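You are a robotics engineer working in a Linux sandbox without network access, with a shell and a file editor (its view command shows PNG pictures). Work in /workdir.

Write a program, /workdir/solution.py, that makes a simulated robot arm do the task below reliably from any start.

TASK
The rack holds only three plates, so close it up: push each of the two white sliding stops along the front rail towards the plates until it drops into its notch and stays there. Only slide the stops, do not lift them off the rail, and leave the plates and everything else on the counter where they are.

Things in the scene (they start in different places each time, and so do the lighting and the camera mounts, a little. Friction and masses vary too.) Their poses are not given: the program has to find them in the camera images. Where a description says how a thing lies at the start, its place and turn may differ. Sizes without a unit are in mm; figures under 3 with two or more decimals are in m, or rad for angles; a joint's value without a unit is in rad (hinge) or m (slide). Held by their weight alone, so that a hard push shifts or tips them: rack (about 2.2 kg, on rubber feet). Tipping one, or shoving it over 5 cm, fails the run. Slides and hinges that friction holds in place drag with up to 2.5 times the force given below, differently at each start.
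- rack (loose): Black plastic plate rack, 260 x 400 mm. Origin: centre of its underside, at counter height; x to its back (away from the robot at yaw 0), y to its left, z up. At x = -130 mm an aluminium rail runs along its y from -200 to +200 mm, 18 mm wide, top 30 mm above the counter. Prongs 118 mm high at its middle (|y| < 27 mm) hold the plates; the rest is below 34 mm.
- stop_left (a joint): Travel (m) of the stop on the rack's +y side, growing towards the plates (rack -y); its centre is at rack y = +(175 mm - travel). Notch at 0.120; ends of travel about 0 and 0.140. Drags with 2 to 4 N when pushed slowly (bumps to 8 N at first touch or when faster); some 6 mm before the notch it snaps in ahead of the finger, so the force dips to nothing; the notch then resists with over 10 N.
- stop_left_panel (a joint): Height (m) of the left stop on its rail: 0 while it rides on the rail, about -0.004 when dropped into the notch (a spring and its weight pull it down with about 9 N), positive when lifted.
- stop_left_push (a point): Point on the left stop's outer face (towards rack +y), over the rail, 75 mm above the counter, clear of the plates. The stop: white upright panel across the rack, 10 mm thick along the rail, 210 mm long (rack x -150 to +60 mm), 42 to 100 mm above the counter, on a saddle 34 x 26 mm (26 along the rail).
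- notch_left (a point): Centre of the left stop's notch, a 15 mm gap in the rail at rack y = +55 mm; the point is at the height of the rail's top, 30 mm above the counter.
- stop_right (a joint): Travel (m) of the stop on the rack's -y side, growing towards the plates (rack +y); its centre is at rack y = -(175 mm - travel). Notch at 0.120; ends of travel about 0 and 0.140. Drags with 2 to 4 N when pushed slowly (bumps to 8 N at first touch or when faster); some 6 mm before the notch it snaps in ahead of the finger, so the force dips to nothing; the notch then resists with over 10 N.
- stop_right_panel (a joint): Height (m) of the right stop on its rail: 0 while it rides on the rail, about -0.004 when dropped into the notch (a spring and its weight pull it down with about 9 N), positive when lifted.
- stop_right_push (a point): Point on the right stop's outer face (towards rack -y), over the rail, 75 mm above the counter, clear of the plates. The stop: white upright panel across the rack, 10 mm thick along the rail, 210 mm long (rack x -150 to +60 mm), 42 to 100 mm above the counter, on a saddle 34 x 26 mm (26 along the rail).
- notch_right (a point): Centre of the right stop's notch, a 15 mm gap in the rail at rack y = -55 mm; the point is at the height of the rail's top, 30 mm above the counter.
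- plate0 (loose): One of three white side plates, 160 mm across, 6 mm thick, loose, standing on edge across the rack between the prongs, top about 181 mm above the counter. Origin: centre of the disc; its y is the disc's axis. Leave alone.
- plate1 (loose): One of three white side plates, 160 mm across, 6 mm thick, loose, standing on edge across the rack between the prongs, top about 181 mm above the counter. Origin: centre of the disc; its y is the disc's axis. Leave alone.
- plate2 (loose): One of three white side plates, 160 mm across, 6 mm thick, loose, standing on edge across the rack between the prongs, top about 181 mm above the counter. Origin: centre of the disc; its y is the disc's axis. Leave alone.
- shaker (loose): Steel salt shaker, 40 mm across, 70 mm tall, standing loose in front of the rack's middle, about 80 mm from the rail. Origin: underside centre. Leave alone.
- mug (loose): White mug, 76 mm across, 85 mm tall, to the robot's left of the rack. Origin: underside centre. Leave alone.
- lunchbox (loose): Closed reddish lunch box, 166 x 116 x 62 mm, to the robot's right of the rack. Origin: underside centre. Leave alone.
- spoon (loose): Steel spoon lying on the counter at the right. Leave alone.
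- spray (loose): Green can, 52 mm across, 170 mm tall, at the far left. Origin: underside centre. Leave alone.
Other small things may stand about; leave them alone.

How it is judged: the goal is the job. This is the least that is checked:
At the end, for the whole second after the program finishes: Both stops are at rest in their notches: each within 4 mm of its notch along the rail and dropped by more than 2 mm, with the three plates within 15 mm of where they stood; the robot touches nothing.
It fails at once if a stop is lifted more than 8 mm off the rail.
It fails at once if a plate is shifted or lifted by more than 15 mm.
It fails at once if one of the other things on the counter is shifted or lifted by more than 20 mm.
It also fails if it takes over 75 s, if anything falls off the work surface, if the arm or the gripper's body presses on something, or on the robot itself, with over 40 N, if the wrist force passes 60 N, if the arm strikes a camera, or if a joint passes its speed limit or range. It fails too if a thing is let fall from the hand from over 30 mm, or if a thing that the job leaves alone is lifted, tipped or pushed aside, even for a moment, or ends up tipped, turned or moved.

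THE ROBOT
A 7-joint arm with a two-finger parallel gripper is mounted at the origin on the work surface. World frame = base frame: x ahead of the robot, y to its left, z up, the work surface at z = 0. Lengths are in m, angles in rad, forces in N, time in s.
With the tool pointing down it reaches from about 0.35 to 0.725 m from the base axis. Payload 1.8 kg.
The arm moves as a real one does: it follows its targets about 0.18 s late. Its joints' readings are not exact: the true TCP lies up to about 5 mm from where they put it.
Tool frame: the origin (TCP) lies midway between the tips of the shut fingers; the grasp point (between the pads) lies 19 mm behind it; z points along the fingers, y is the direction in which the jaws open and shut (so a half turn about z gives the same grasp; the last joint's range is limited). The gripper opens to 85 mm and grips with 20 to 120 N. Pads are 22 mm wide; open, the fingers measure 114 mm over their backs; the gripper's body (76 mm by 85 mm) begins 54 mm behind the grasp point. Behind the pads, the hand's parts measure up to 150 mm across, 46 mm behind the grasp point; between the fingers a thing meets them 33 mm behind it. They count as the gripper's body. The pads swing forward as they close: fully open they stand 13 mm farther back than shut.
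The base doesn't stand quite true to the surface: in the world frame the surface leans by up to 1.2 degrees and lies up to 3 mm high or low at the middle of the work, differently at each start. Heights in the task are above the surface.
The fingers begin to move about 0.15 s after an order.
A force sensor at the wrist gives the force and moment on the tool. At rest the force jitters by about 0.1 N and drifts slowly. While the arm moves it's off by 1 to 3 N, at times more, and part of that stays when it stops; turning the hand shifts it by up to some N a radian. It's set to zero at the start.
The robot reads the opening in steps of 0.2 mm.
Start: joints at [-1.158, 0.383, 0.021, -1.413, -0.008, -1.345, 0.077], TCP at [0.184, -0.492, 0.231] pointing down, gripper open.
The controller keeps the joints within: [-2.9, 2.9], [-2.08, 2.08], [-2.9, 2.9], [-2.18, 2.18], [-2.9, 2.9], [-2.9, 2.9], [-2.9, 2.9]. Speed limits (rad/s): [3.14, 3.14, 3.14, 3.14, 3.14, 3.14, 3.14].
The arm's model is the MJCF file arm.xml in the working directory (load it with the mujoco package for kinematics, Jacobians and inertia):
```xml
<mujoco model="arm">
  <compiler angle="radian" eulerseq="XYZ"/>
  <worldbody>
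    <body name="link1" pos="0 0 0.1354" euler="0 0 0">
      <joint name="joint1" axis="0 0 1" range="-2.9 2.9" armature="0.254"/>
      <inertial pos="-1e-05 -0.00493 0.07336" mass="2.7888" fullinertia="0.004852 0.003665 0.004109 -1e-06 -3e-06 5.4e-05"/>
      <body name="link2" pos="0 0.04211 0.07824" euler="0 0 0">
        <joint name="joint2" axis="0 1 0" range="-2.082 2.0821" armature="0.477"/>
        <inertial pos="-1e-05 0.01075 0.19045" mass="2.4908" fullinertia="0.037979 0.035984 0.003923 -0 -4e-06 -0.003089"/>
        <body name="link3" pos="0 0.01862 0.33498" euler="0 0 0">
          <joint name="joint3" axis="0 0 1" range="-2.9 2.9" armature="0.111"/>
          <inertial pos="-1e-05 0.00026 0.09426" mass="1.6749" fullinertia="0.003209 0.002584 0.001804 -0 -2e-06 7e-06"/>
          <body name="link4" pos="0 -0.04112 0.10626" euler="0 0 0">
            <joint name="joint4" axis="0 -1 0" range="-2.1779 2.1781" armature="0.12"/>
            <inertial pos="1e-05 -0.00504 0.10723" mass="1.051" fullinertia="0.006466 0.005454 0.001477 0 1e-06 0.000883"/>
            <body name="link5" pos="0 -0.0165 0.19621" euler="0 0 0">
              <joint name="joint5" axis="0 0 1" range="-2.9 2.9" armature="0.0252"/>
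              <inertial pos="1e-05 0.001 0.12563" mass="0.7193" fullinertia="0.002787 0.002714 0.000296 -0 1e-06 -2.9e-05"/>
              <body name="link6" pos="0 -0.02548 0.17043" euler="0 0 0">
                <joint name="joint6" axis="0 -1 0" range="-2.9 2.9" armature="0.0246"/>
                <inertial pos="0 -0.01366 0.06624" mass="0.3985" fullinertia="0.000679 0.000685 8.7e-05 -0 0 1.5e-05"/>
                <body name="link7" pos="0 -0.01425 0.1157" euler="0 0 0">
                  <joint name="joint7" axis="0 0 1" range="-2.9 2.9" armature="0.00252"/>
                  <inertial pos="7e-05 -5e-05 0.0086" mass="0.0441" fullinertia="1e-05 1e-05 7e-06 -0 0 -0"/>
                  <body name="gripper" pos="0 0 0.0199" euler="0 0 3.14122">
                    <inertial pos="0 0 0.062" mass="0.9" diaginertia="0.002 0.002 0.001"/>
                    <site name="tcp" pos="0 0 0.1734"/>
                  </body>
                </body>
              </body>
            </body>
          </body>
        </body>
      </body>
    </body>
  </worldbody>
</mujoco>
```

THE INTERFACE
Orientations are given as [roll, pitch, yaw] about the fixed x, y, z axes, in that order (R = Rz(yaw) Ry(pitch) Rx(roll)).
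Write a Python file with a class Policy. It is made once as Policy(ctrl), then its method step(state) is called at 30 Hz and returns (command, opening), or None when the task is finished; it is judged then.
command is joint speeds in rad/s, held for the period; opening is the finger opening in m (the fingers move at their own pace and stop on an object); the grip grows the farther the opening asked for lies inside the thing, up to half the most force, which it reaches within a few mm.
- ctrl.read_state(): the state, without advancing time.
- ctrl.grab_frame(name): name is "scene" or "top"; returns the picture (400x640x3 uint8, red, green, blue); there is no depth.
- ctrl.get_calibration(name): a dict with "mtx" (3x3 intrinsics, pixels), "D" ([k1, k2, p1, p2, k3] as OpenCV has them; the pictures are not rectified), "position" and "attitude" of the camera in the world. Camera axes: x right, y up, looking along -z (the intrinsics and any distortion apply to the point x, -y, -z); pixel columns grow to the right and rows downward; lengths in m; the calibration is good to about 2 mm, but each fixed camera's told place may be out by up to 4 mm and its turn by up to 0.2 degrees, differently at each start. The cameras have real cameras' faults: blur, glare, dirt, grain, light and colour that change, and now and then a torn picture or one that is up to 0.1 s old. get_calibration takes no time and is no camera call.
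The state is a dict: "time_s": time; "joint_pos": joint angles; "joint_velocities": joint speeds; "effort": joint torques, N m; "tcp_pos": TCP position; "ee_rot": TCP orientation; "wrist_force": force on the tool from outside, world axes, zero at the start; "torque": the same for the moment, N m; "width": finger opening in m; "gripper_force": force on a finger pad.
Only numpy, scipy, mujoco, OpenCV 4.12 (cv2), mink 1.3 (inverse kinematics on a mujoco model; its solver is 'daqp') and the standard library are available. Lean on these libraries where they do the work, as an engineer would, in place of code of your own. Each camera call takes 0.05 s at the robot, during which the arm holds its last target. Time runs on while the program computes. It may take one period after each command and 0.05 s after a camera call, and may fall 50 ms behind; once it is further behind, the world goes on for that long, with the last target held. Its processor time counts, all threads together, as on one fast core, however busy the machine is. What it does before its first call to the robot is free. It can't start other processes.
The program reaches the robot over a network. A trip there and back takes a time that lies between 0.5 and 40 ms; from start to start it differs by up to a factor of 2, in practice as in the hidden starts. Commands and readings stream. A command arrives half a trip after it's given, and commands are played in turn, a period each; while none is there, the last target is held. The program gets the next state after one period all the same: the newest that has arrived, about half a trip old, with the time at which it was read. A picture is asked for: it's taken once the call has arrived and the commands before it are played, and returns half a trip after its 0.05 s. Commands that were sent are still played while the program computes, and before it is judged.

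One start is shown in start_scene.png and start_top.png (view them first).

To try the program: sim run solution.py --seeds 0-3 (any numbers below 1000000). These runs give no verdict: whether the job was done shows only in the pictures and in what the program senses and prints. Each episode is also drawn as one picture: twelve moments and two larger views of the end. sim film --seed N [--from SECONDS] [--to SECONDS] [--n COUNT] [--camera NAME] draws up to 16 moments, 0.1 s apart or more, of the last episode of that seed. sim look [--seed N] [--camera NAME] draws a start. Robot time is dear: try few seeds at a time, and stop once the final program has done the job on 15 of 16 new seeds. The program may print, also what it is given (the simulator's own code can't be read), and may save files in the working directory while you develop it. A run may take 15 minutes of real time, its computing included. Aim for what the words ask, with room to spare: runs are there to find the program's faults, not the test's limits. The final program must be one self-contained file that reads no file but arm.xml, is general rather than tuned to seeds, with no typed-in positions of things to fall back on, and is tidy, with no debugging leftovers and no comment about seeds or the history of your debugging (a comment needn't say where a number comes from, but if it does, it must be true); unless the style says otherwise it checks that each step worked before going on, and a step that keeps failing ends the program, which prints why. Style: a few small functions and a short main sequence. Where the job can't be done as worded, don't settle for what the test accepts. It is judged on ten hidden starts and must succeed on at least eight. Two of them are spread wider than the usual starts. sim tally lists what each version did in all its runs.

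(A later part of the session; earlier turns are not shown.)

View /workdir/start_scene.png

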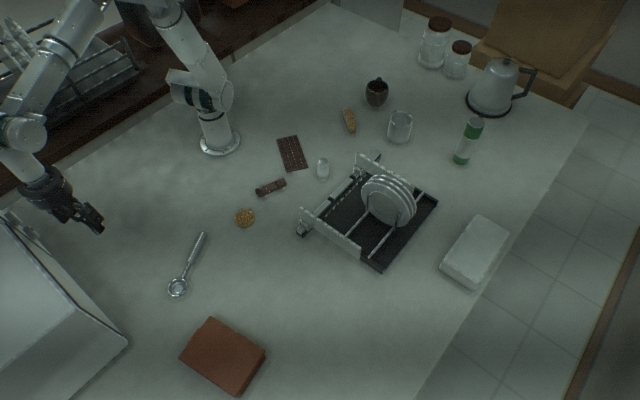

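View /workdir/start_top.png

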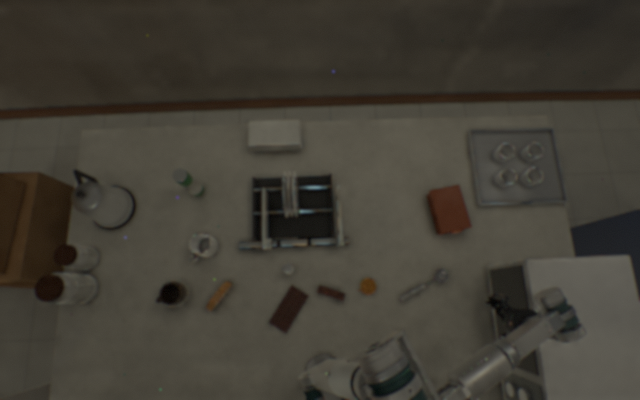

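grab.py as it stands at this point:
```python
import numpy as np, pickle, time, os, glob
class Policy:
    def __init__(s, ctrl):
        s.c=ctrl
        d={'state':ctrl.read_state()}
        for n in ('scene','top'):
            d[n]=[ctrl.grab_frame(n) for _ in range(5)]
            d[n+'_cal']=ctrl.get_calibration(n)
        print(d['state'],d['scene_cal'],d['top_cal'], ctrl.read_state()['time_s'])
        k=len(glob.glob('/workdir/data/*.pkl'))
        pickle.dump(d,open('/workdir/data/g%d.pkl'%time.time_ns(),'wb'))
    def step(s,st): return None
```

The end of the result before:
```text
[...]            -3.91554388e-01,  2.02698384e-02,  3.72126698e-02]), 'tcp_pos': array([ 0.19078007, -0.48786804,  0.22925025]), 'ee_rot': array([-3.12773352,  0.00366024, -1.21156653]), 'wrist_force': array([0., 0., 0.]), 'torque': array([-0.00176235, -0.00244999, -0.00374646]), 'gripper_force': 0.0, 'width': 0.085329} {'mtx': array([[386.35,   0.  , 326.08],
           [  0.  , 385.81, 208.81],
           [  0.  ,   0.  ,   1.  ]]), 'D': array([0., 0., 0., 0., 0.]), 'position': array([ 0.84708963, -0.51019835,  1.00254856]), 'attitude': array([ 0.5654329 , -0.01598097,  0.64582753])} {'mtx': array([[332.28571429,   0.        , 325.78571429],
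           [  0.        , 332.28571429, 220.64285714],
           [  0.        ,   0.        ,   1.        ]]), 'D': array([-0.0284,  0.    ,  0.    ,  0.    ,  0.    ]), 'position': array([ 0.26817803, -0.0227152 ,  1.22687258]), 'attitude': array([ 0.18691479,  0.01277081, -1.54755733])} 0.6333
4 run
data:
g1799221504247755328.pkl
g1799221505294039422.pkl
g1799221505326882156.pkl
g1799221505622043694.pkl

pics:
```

```bash
cd /workdir; sed -i '/print(d/d' grab.py; sim run grab.py --seeds 4-11 >/dev/null; cat > common.py <<'E'
import numpy as np, cv2, pickle, glob
from scipy.spatial.transform import Rotation as Rot
def load(): return [pickle.load(open(f,'rb')) for f in sorted(glob.glob('/workdir/data/*.pkl'))]
def proj(cal,P):
    R=Rot.from_euler('xyz',cal['attitude']).as_matrix()
    p=(np.asarray(P,float)-cal['position'])@R*[1,-1,-1]
    xy=p[...,:2]/p[...,2:]; r2=(xy**2).sum(-1,keepdims=True)
    xy=xy*(1+cal['D'][0]*r2)
    K=cal['mtx']; return xy*[K[0,0],K[1,1]]+K[:2,2]
E
cat > v.py <<'E'
from common import *
D=load()
for n in ('scene','top'):
    T=[]
    for d in D:
        im=np.median(d[n],0).astype(np.uint8)
        c=proj(d[n+'_cal'],[.58,0,.03]).astype(int)
        w=110 if n=='scene' else 90
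        t=cv2.getRectSubPix(im,(2*w,2*w),(float(c[0]),float(c[1])))
        t=np.clip(t*(230/np.percentile(t,99.5)),0,255).astype(np.uint8)
        T.append(cv2.resize(t,(500,500),interpolation=cv2.INTER_CUBIC))
    cv2.imwrite('m_%s.png'%n,np.vstack([np.hstack(T[i:i+4]) for i in (0,4,8)])[...,::-1])
E
python v.py
```

View /workdir/m_scene.png

View /workdir/m_top.png

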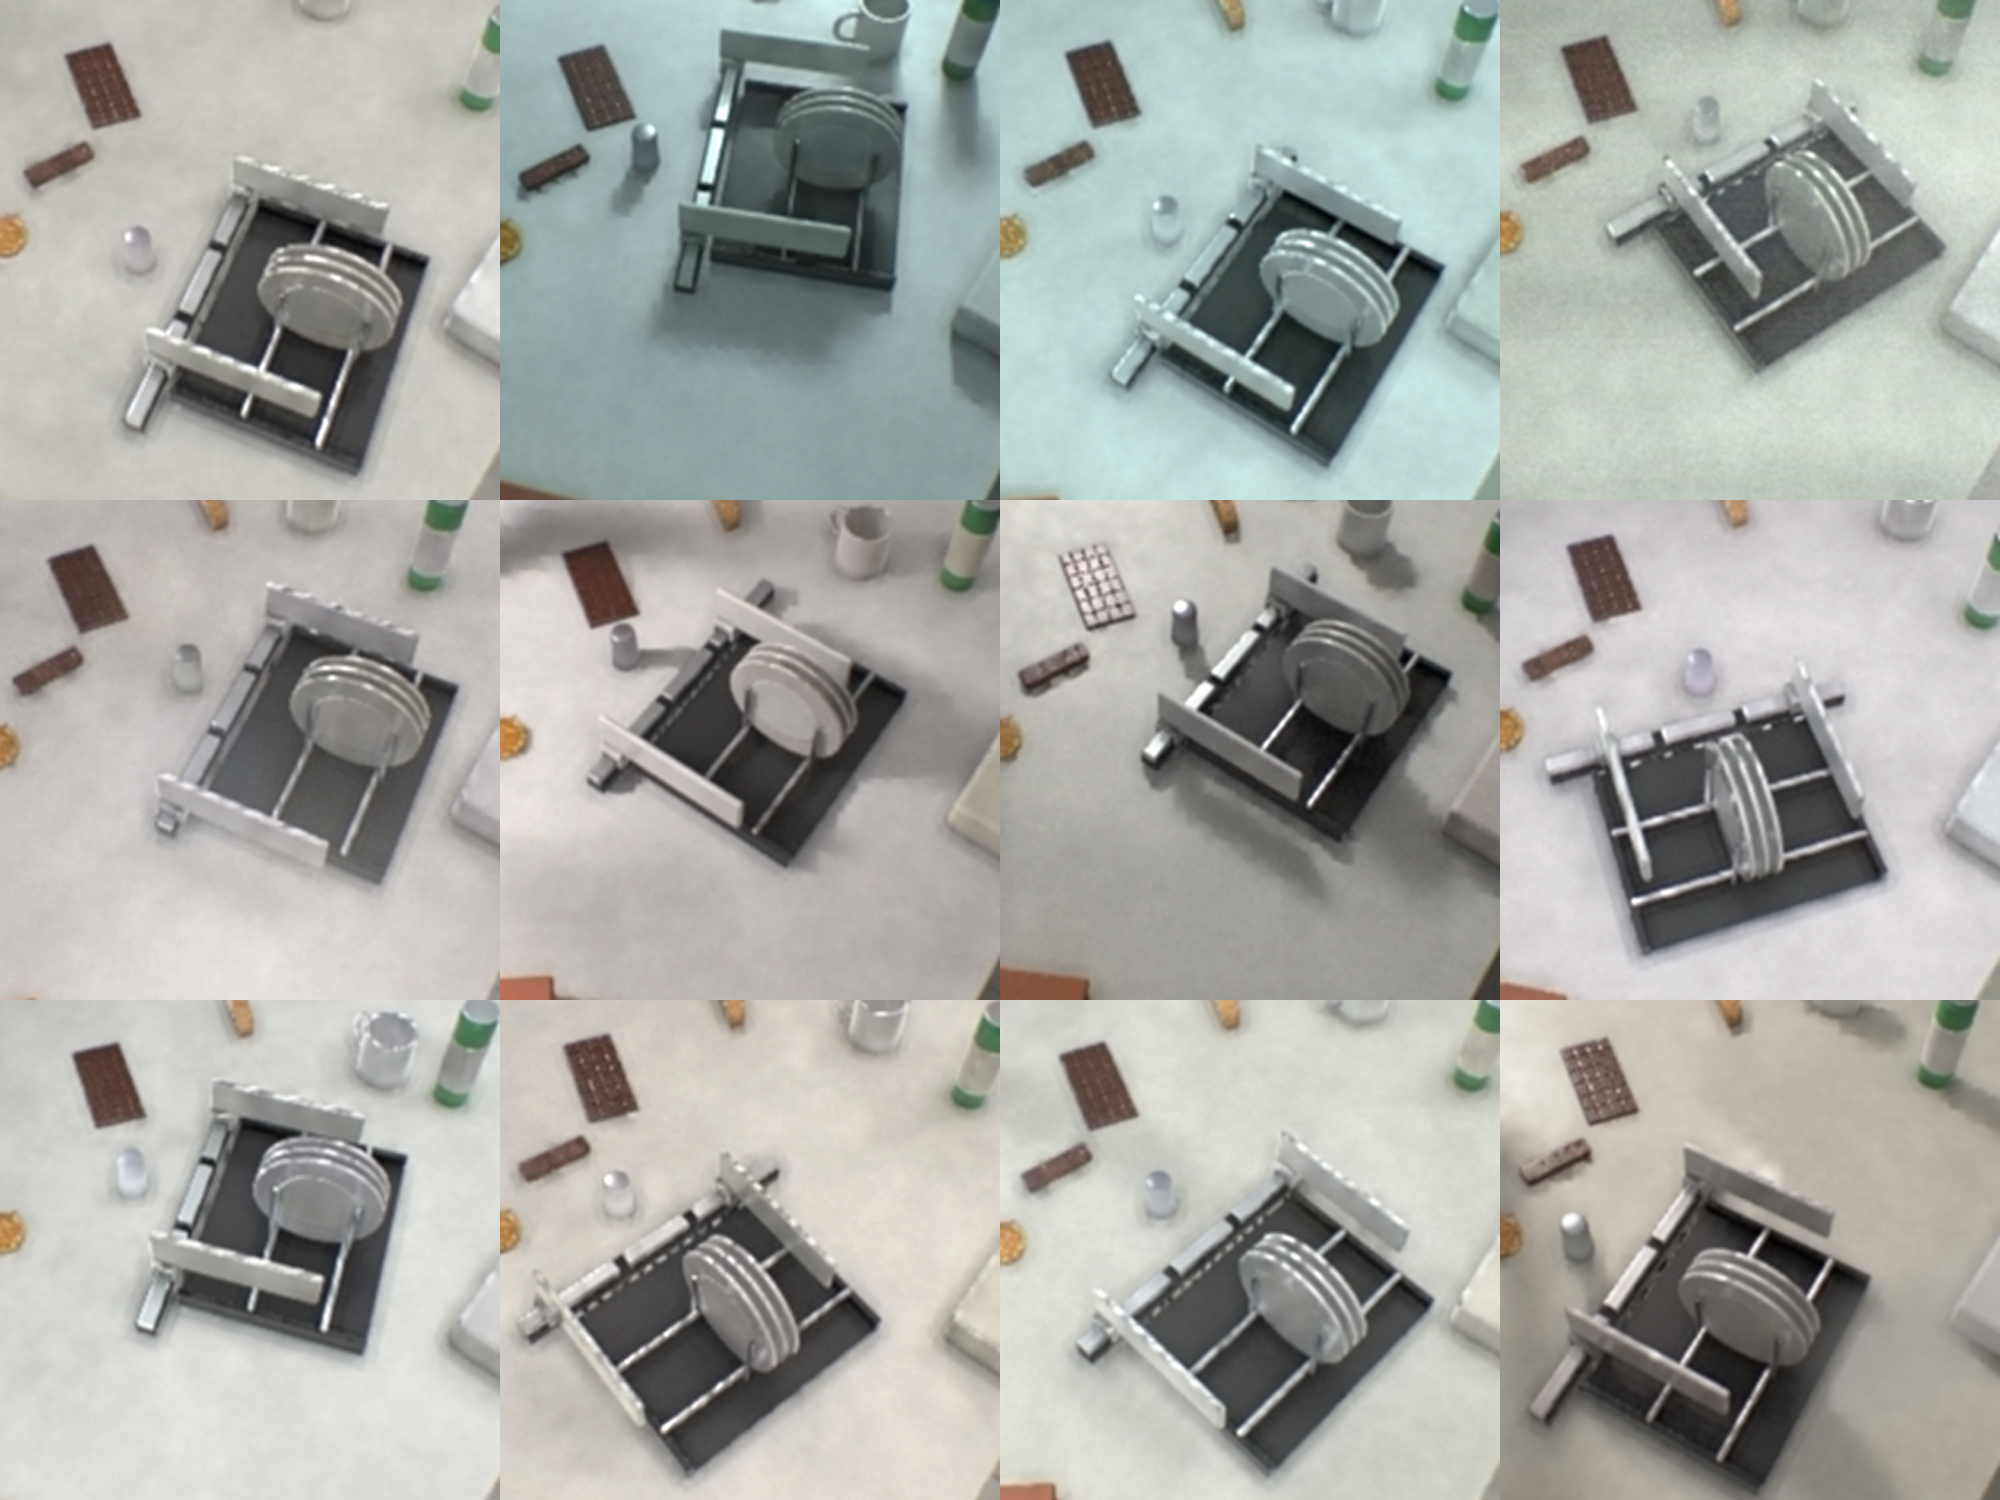

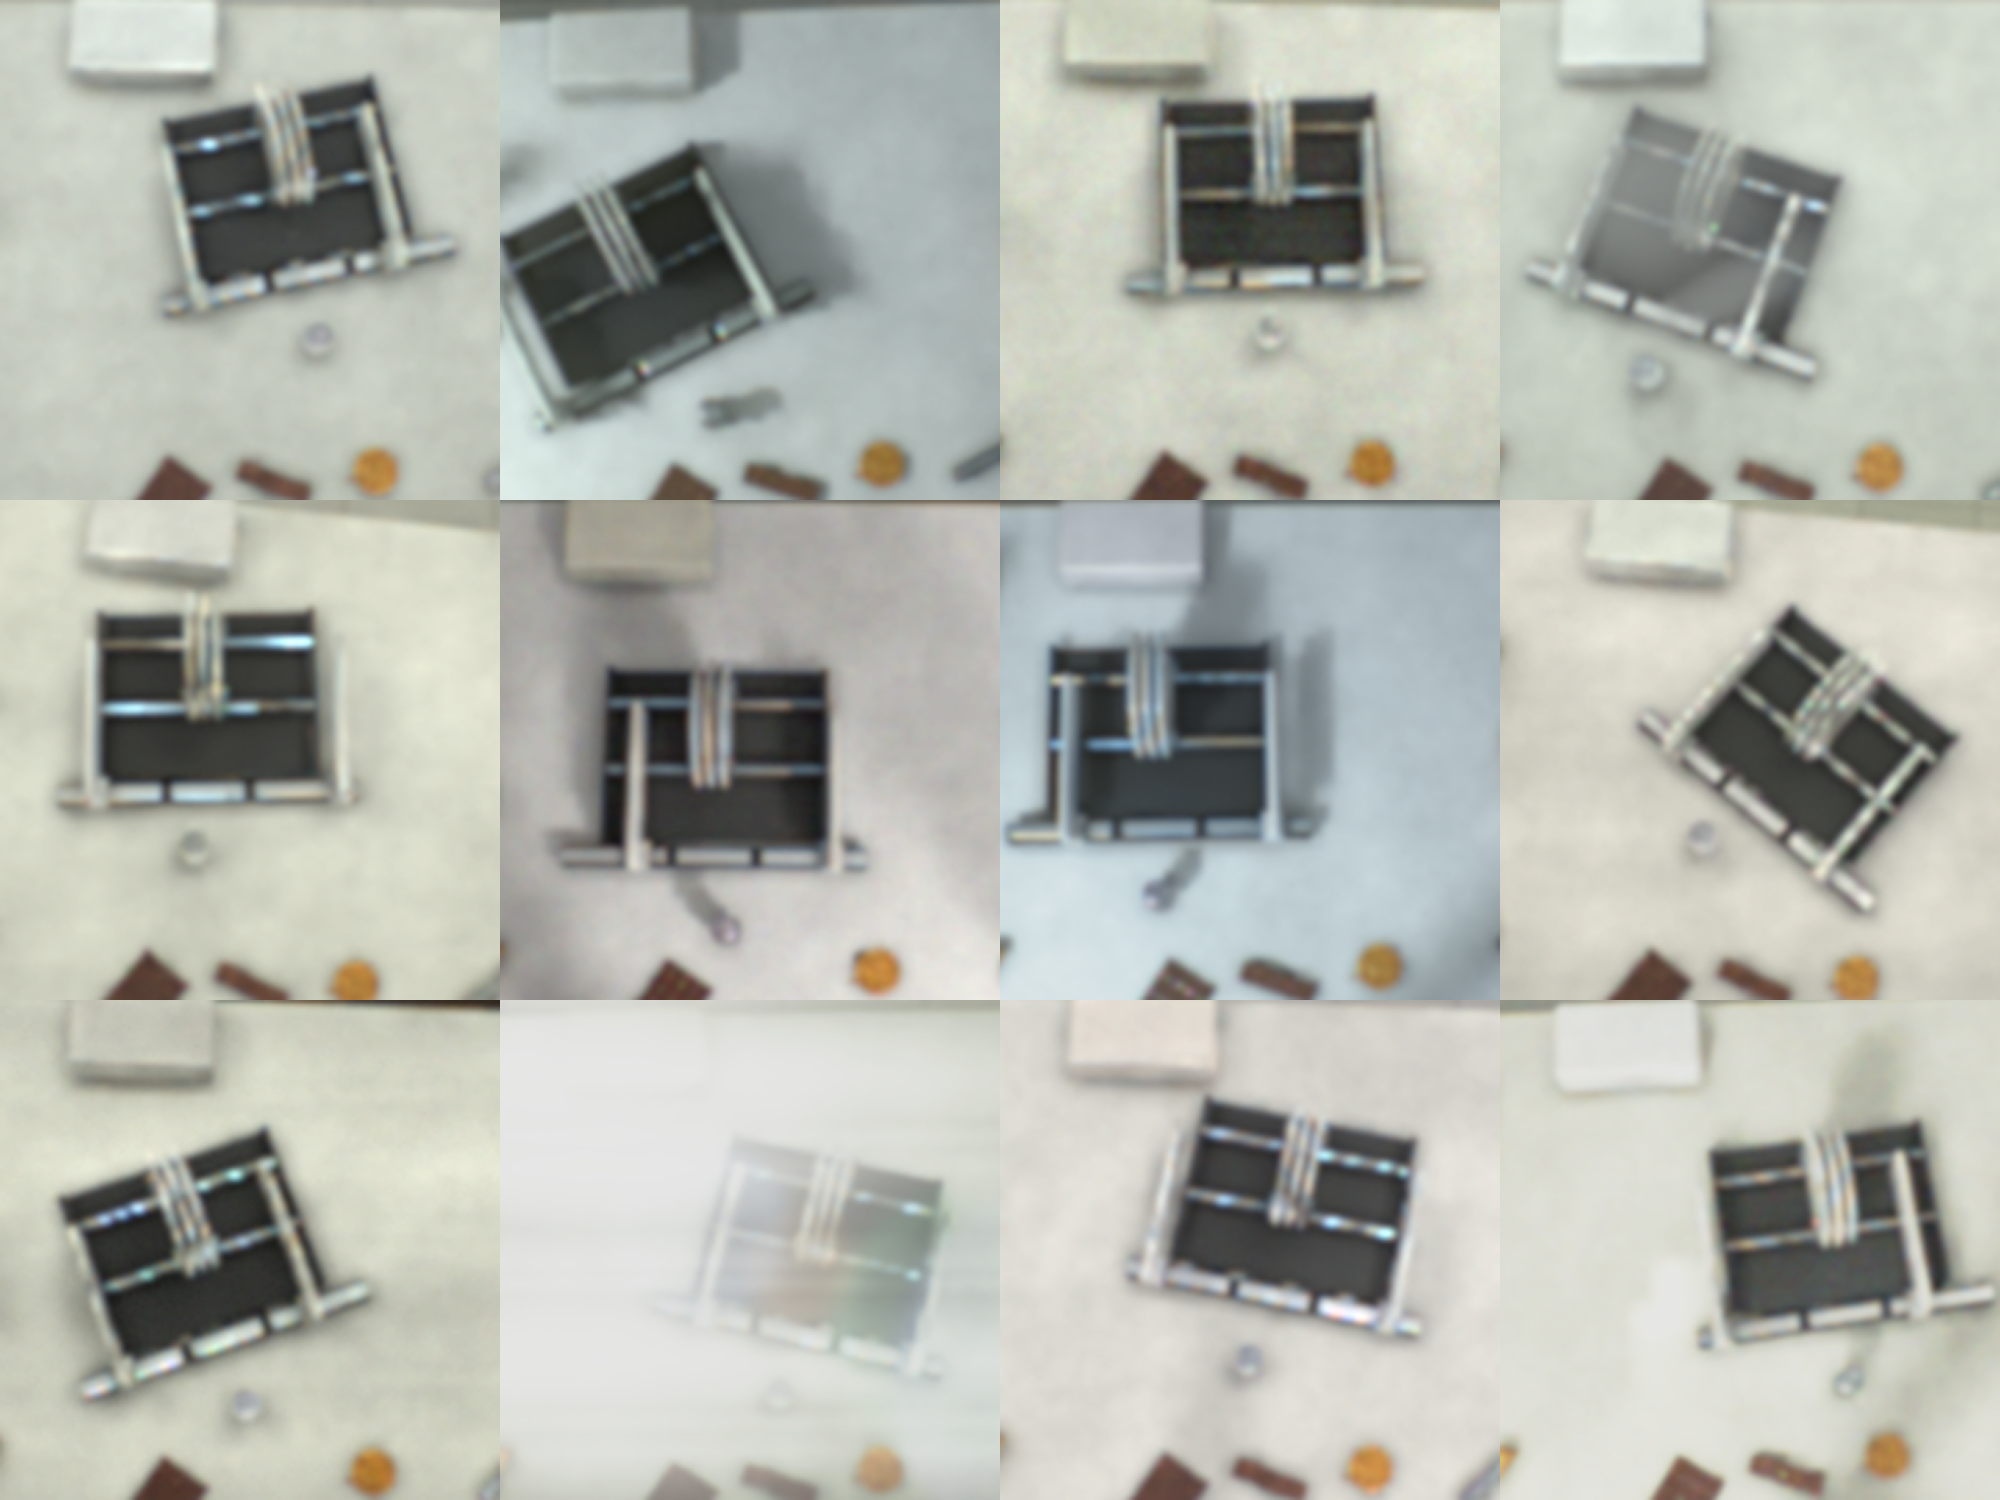

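```bash
cd /workdir; cat > v2.py <<'E'
from common import *
D=load()
T=[]
for k in (0,7,8,10):
    d=D[k];n='scene'
    im=np.mean(d[n],0).astype(np.float32)
    c=proj(d[n+'_cal'],[.58,0,.03]).astype(int)+[10,15]
    t=cv2.getRectSubPix(im,(170,170),(float(c[0]),float(c[1])))
    t=np.clip(t/np.percentile(t,99.5),0,1)**.7*255
    T.append(cv2.resize(t,(950,950),interpolation=cv2.INTER_CUBIC))
cv2.imwrite('z.png',np.vstack([np.hstack(T[:2]),np.hstack(T[2:])])[...,::-1].clip(0,255).astype(np.uint8))
E
python v2.py; sim look --seed 1; sim look --seed 1 --camera x; ls pics
```

View /workdir/z.png

```text
picture: /workdir/pics/look_1.png
look_1.png
refused: cameras: scene, top
```

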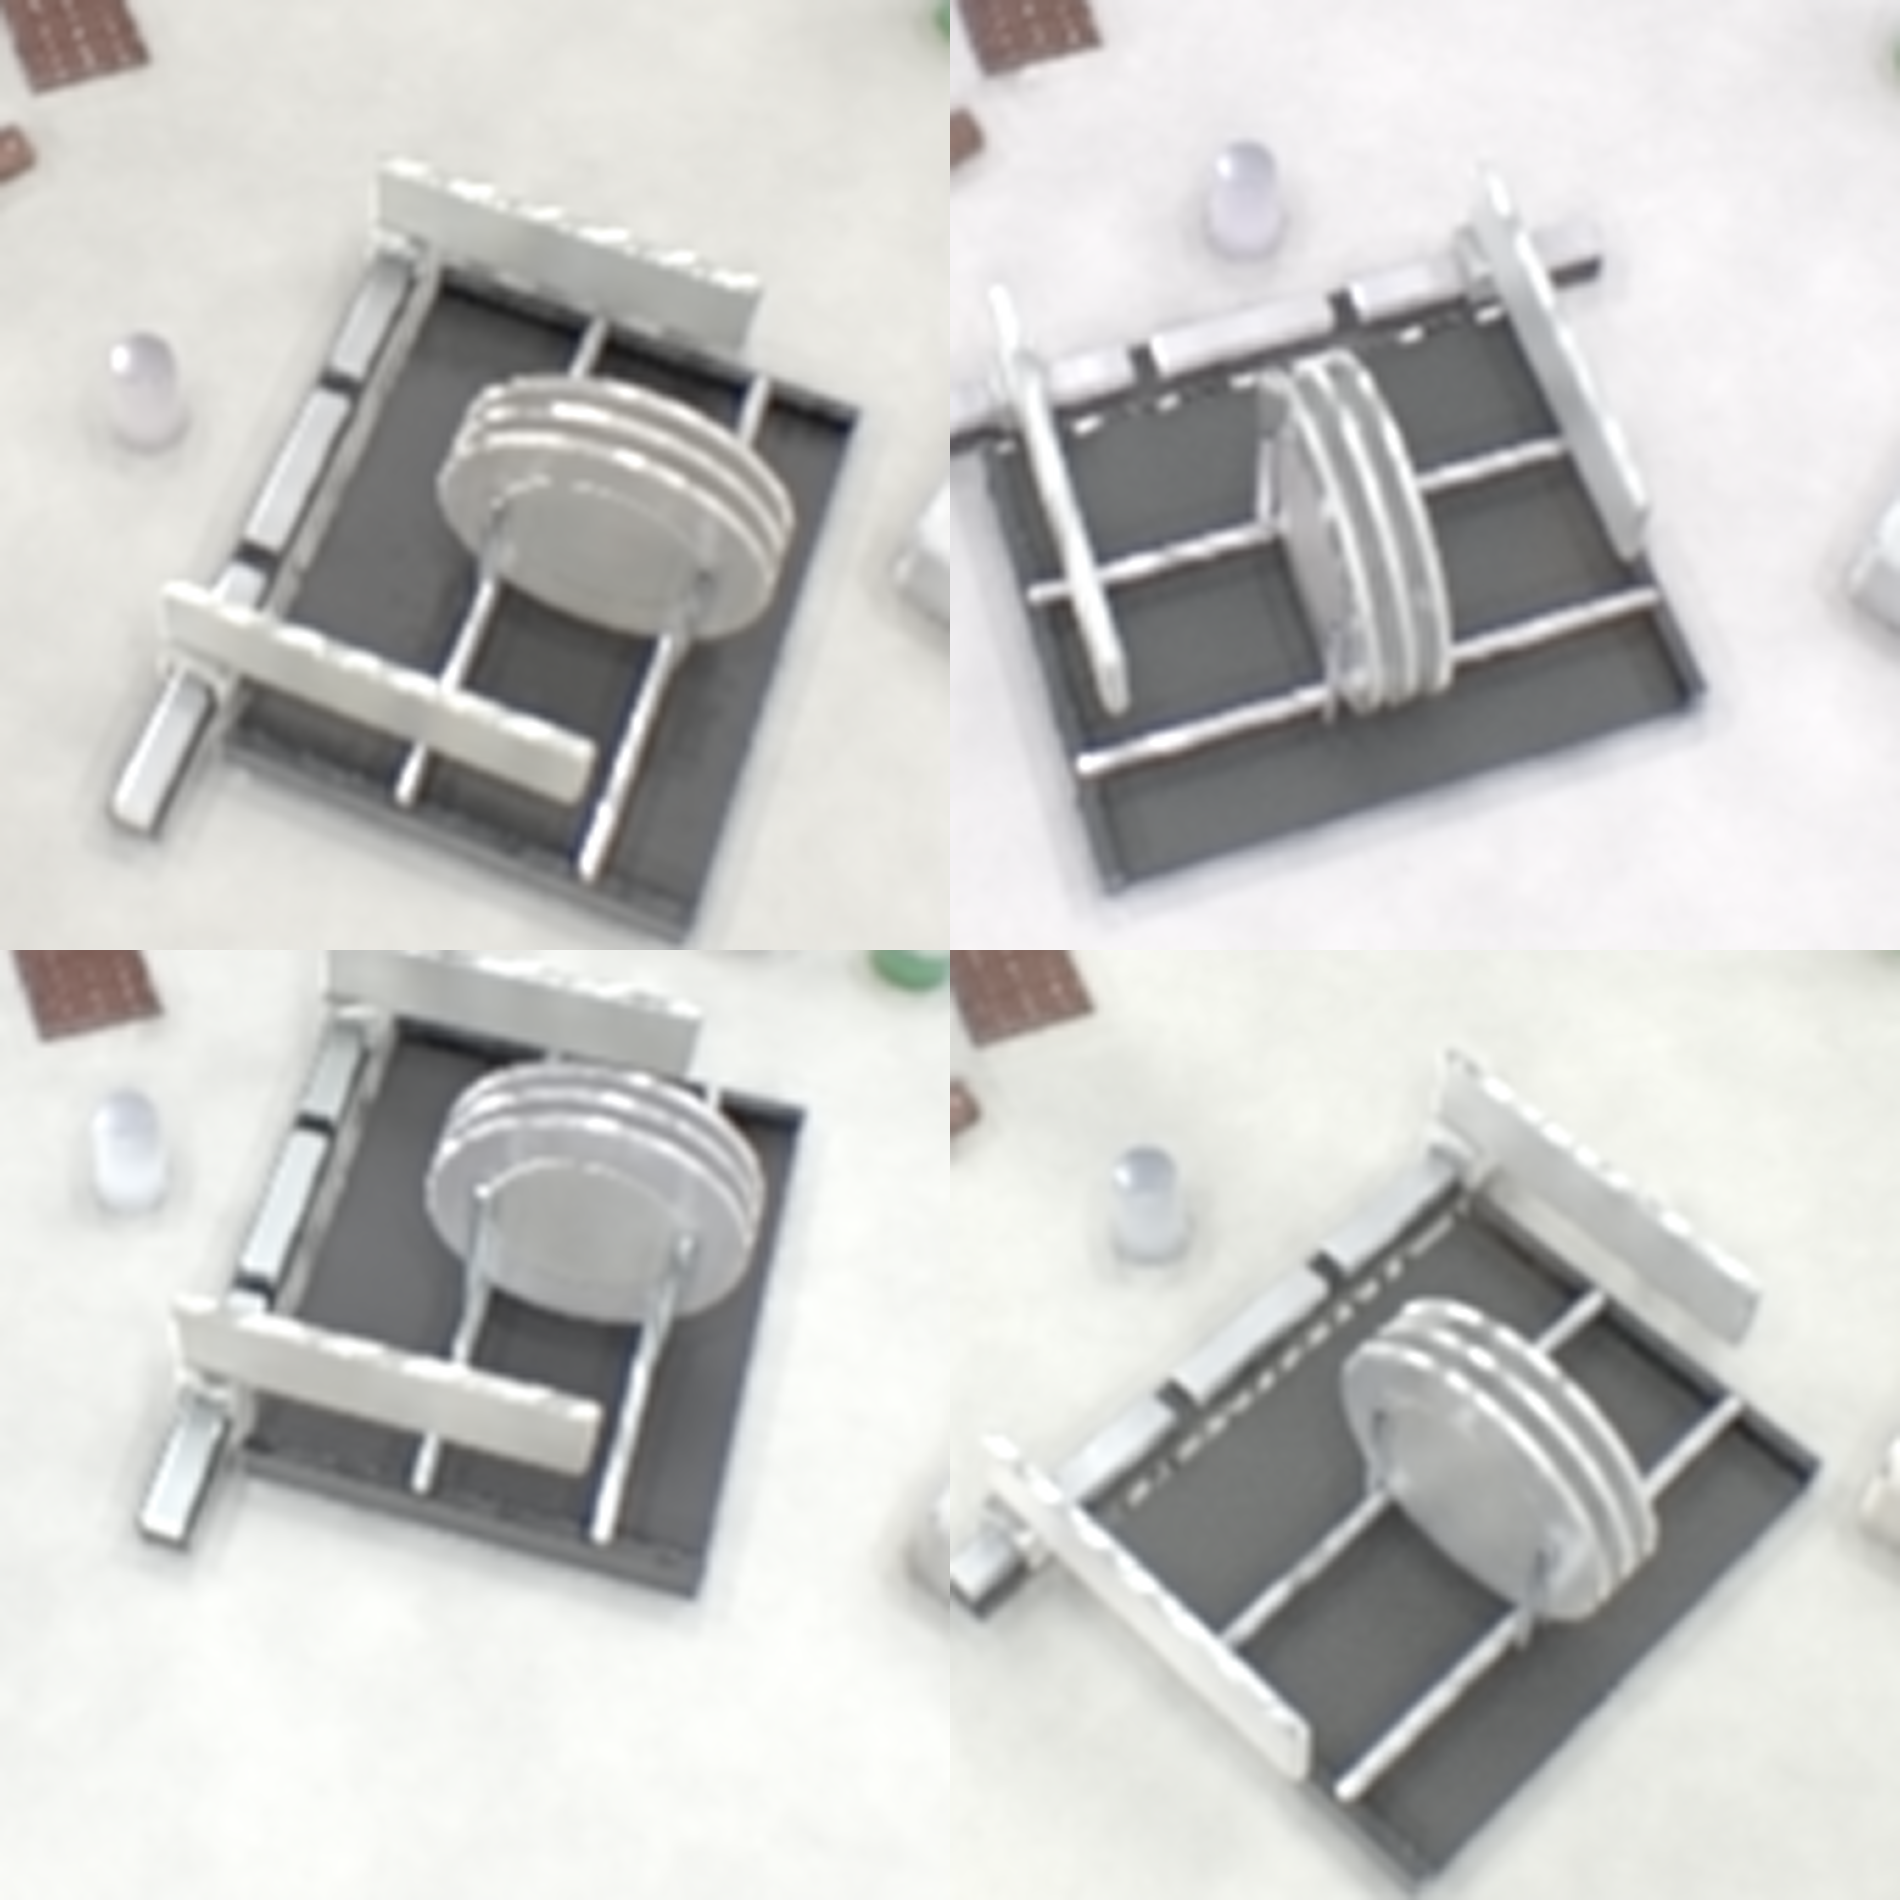

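```bash
cd /workdir; cat > vis.py <<'E'
import numpy as np, cv2, time
from scipy.spatial.transform import Rotation
cv2.setNumThreads(1)
G=dict(x0=-.11,x1=.12,hy=.13,h=.022,hf=.010,r0=-.03,r1=.07,rz=.028,rw=.003,px=.02,py=.017,rb=.02,rbw=.010)
PIXEL=.0025; PLANE=.03; ORIGIN=np.array([.15,-.6]); SIZE=(340,480); FINE=3
BLUR={'scene':.9,'top':1.5}
def rz(a): return Rotation.from_euler('z',a).as_matrix()
def box(x0,x1,y0,y1,z0,z1,eye,top,side,front):
    f=[([(x0,y0,z1),(x1,y0,z1),(x1,y1,z1),(x0,y1,z1)],top)]
    if not y0<eye[1]<y1:
        y=y0 if eye[1]<y0 else y1
        f.insert(0,([(x0,y,z0),(x1,y,z0),(x1,y,z1),(x0,y,z1)],side))
    if not x0<eye[0]<x1:
        x=x0 if eye[0]<x0 else x1
        f.insert(0,([(x,y0,z0),(x,y1,z0),(x,y1,z1),(x,y0,z1)],front))
    return f
COUNTER,TRAY,RIM,BASE,RAIL,RAILSIDE,ROD,PLATE,EDGE,TOP,FACE0,FACE1,SADDLE=range(13)
SHADES=np.array([.7,.15,.15,.15,.8,.4,.7,.6,.85,.9,.65,.65,.7],np.float32)
A=np.linspace(0,2*np.pi,24,endpoint=False)
def faces(eye,travel):
    g=G
    f=box(g['x0'],g['x1'],-g['hy'],g['hy'],.003,g['hf'],eye,TRAY,RIM,RIM)
    f+=box(g['x1']-.005,g['x1'],-g['hy'],g['hy'],.003,g['h'],eye,RIM,RIM,RIM)
    for y in (-g['hy'],g['hy']-.005): f+=box(g['x0'],g['x1'],y,y+.005,.003,g['h'],eye,RIM,RIM,RIM)
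    f+=box(-.13-g['rbw'],-.13+g['rbw'],-.2,.2,.003,g['rb'],eye,BASE,BASE,BASE)
    for y0,y1 in ((-.2,-.0625),(-.0475,.0475),(.0625,.2)):
        f+=box(-.139,-.121,y0,y1,g['rb'],.03,eye,RAIL,RAILSIDE,RAILSIDE)
    for x in (g['r0'],g['r1']): f+=box(x-g['rw'],x+g['rw'],-g['hy']+.003,g['hy']-.003,g['rz']-.003,g['rz'],eye,ROD,ROD,ROD)
    up=[]
    for y in (-g['py'],0,g['py']):
        s=np.sign(eye[1]-y)*.003
        disc=lambda y:np.c_[g['px']+.08*np.cos(A),np.full(24,y),.101+.08*np.sin(A)]
        up.append((y,[(disc(y-s),EDGE),(disc(y),EDGE),(disc(y+s),PLATE)]))
    for s,t,face in zip((1,-1),travel,(FACE0,FACE1)):
        if t is None: continue
        y=s*(.175-t)
        up.append((y,box(-.147,-.113,y-.013,y+.013,.022,.042,eye,SADDLE,SADDLE,SADDLE)+box(-.15,.06,y-.005,y+.005,.042,.1,eye,TOP,face,face)))
    for _,p in sorted(up,key=lambda u:-abs(u[0]-eye[1])): f+=p
    return f
def band(im): return im-cv2.GaussianBlur(im,(0,0),6)
class View:
    def __init__(s,name,frames,cal):
        s.eye=np.array(cal['position']); s.blur=BLUR[name]
        i,j=np.indices(SIZE)
        P=np.dstack([ORIGIN[0]+i*PIXEL,ORIGIN[1]+j*PIXEL,np.full(SIZE,PLANE)])
        p=(P-s.eye)@Rotation.from_euler('xyz',cal['attitude']).as_matrix()*[1,-1,-1]
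        xy=p[...,:2]/p[...,2:]; xy=xy*(1+cal['D'][0]*(xy**2).sum(-1,keepdims=True))
        K=cal['mtx']; uv=(xy*[K[0,0],K[1,1]]+K[:2,2]).astype(np.float32)
        g=np.median([cv2.cvtColor(f,cv2.COLOR_RGB2GRAY) for f in frames],0).astype(np.float32)
        s.img=cv2.GaussianBlur(cv2.remap(g,uv,None,cv2.INTER_CUBIC,borderMode=cv2.BORDER_REPLICATE),(0,0),.6)
    def labels(s,pose,travel,corner,n,fine=FINE):
        R=rz(pose[2]); o=np.array([pose[0],pose[1],0])
        f=faces((s.eye-o)@R,travel)
        P=np.concatenate([np.asarray(p) for p,_ in f])@R.T+o
        q=s.eye[:2]+(P[:,:2]-s.eye[:2])*((s.eye[2]-PLANE)/(s.eye[2]-P[:,2:]))
        q=np.round(((((q-ORIGIN)/PIXEL-corner)+.5)*fine-.5)*16).astype(np.int32)[:,::-1].copy()
        L=np.zeros((n*fine,n*fine),np.uint8); k=0
        for p,c in f:
            cv2.fillConvexPoly(L,q[k:k+len(p)],int(c),cv2.LINE_8,4); k+=len(p)
        return L
    def soft(s,im,n): return cv2.GaussianBlur(cv2.resize(im,(n,n),interpolation=cv2.INTER_AREA),(0,0),s.blur)
def cell(xy): return np.round((np.asarray(xy)-ORIGIN)/PIXEL).astype(int)
N=200
def norm(im):
    b=band(im); e=cv2.GaussianBlur(b*b,(0,0),12)
    return b/np.sqrt(e+.2*np.median(e)+1e-9+.05*e.mean())
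def half(im): return cv2.resize(im,None,fx=.5,fy=.5,interpolation=cv2.INTER_AREA)
def coarse(views):
    mid=ORIGIN+np.array(SIZE)*PIXEL/2; corner=cell(mid)-N//2
    ims=[half(norm(v.img)) for v in views]; best=[]
    for yaw in np.radians(np.arange(-80,81,4)):
        sc=0
        for v,im in zip(views,ims):
            t=half(band(v.soft(SHADES[v.labels([*mid,yaw],(None,None),corner,N,1)],N)))
            sc=sc+cv2.GaussianBlur(cv2.matchTemplate(im,t,cv2.TM_CCOEFF_NORMED),(0,0),1)
        _,m,_,loc=cv2.minMaxLoc(sc)
        best.append((m/2,*(ORIGIN+(2*np.array(loc[::-1])+N//2)*PIXEL),yaw))
    return max(best)
class Fit:
    def __init__(s,v,pose):
        s.v=v; s.corner=np.clip(cell(pose[:2])-N//2,0,np.array(SIZE)-N)
        s.raw=v.img[s.corner[0]:s.corner[0]+N,s.corner[1]:s.corner[1]+N]
        s.b=band(s.raw)
    def shade(s,pose,travel):
        L=s.v.labels(pose,travel,s.corner,N)
        m=cv2.dilate((cv2.resize(L,(N,N),interpolation=cv2.INTER_NEAREST)>0).astype(np.uint8),np.ones((11,11),np.uint8))>0
        s.m=m
        B=np.array([band(s.v.soft((L==c).astype(np.float32),N))[m] for c in range(1,13)]).T
        y=s.b[m]; pr=(SHADES[1:]-SHADES[0]); t=B@pr; gain=t@y/(t@t)
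        lam=2.
        s.sh=np.r_[0,np.linalg.solve(B.T@B+lam*np.eye(12),B.T@y+lam*gain*pr)].astype(np.float32)
        r=y-B@s.sh[1:]; s.sig=1.5*np.median(abs(r))+.2; s.score=1-r.var()/y.var()
    def res(s,pose,travel):
        lut=np.zeros(256,np.float32); lut[:13]=s.sh
        return (band(s.v.soft(cv2.LUT(s.v.labels(pose,travel,s.corner,N),lut),N))-s.b)[s.m]/s.sig
def rho(r): return np.log1p((r/2)**2).sum()
def refine(f,pose,travel,its=6):
    pose=np.array(pose,float)
    for _ in range(its):
        f.shade(pose,travel); r=f.res(pose,travel); w=1/np.sqrt(1+(r/2)**2)
        st=np.diag([.001,.001,.008])
        J=np.array([(f.res(pose+d,travel)-f.res(pose-d,travel))/2 for d in st]).T
        d=-np.linalg.lstsq(J*w[:,None],r*w,rcond=None)[0]
        pose+=st@np.clip(1.5*d,-4,4)
    return pose
def scan(fs,poses,travel,k,grid):
    c=[]
    for f,p in zip(fs,poses):
        f.shade(p,travel); f.m=np.ones((N,N),bool)
        c.append([rho(f.res(p,[t if i==k else travel[i] for i in (0,1)])) for t in grid])
    return np.array(c)
def locate(views):
    sc,*pose=coarse(views); fs=[Fit(v,pose) for v in views]; travel=[None,None]
    poses=[refine(f,pose,travel,4) for f in fs]
    for k in (0,1):
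        grid=np.arange(-.004,.145,.004); c=scan(fs,poses,travel,k,grid); travel[k]=grid[c.sum(0).argmin()]
    poses=[refine(f,p,travel,4) for f,p in zip(fs,poses)]
    each=[]
    for k in (0,1):
        grid=travel[k]+np.arange(-.006,.0061,.001); c=scan(fs,poses,travel,k,grid); travel[k]=grid[c.sum(0).argmin()]; each.append(grid[c.argmin(1)])
    return sc,fs,poses,travel,each
E
cat > t.py <<'E'
from common import *
import vis,sys,json,os
from vis import *
if os.path.exists('G.json'): G.update(json.load(open('G.json')))
np.set_printoptions(precision=4,suppress=True,linewidth=200)
T=[];out=[]
for d in load():
    t0=time.process_time()
    vs=[View(n,d[n],d[n+'_cal']) for n in ('scene','top')]
    sc,fs,poses,travel,each=locate(vs)
    print('%.2f'%sc,poses[0],poses[1]-poses[0],np.array(travel),np.ravel(each),np.array([f.score for f in fs]),'%.1fs'%(time.process_time()-t0))
    out.append((poses,travel))
    for f,p in zip(fs,poses):
        L=f.v.labels(p,travel,f.corner,N,2)
        im=cv2.resize(f.raw,None,fx=2,fy=2,interpolation=cv2.INTER_CUBIC); im=cv2.cvtColor(cv2.normalize(im,None,0,255,cv2.NORM_MINMAX).astype(np.uint8),cv2.COLOR_GRAY2BGR)
        e=(L!=np.roll(L,1,0))|(L!=np.roll(L,1,1)); im[e]=im[e]*.5+np.array([0,0,127]); T.append(im[::-1,::-1])
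pickle.dump(out,open('fit.p','wb'))
cv2.imwrite('o.png',np.vstack([np.hstack(T[i:i+6]) for i in range(0,24,6)]))
E
OPENBLAS_NUM_THREADS=1 python t.py
```

View /workdir/o.png

```text
0.22 [ 0.6834 -0.0338  0.2308] [-0.0088 -0.0014  0.0104] [0.036 0.049] [0.035 0.036 0.049 0.048] [0.2891 0.4792] 1.4s
0.21 [0.5638 0.1707 0.4395] [-0.0054 -0.0015 -0.011 ] [0.018 0.003] [ 0.022  0.016 -0.006  0.003] [0.1829 0.362 ] 1.5s
0.24 [ 0.6762 -0.0279  0.0667] [-0.0018 -0.0015 -0.0129] [0.04  0.048] [0.039 0.041 0.048 0.049] [0.3799 0.6315] 1.5s
0.23 [ 0.6127  0.0679 -0.3392] [ 0.0043 -0.0012 -0.008 ] [0.043 0.064] [0.042 0.045 0.063 0.065] [0.3394 0.5298] 1.2s
0.22 [0.6555 0.0784 0.1454] [ 0.0034 -0.006  -0.0222] [ 0.034 -0.005] [ 0.033  0.035 -0.008 -0.003] [0.2866 0.3607] 1.5s
0.21 [0.5783 0.0546 0.0175] [-0.0089 -0.0027 -0.0124] [0.083 0.015] [0.084 0.083 0.016 0.015] [0.3431 0.5896] 1.3s
0.17 [0.6117 0.1361 0.0241] [-0.0077  0.0017 -0.0205] [0.08  0.009] [0.077 0.081 0.008 0.009] [0.1355 0.4512] 1.5s
0.25 [ 0.6125 -0.0857 -0.6019] [-0.0031 -0.0011 -0.0041] [0.037 0.055] [0.037 0.037 0.055 0.055] [0.4067 0.5021] 1.0s
0.23 [0.591  0.087  0.3702] [-0.0068  0.0018  0.0122] [0.049 0.044] [0.051 0.048 0.044 0.044] [0.268  0.4266] 1.5s
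0.29 [ 0.6011 -0.0948 -0.247 ] [-0.007  -0.0041 -0.0077] [0.045 0.02 ] [0.05  0.045 0.02  0.021] [0.3372 0.294 ] 1.4s
0.22 [ 0.6597 -0.0368 -0.1719] [-0.0042 -0.0059 -0.0156] [-0.008  0.001] [-0.009 -0.005  0.002  0.   ] [0.252  0.2927] 1.5s
0.21 [ 0.6117 -0.1067  0.1118] [ 0.0044 -0.0039 -0.0115] [0.006 0.091] [0.005 0.007 0.092 0.091] [0.3732 0.4116] 1.4s
```

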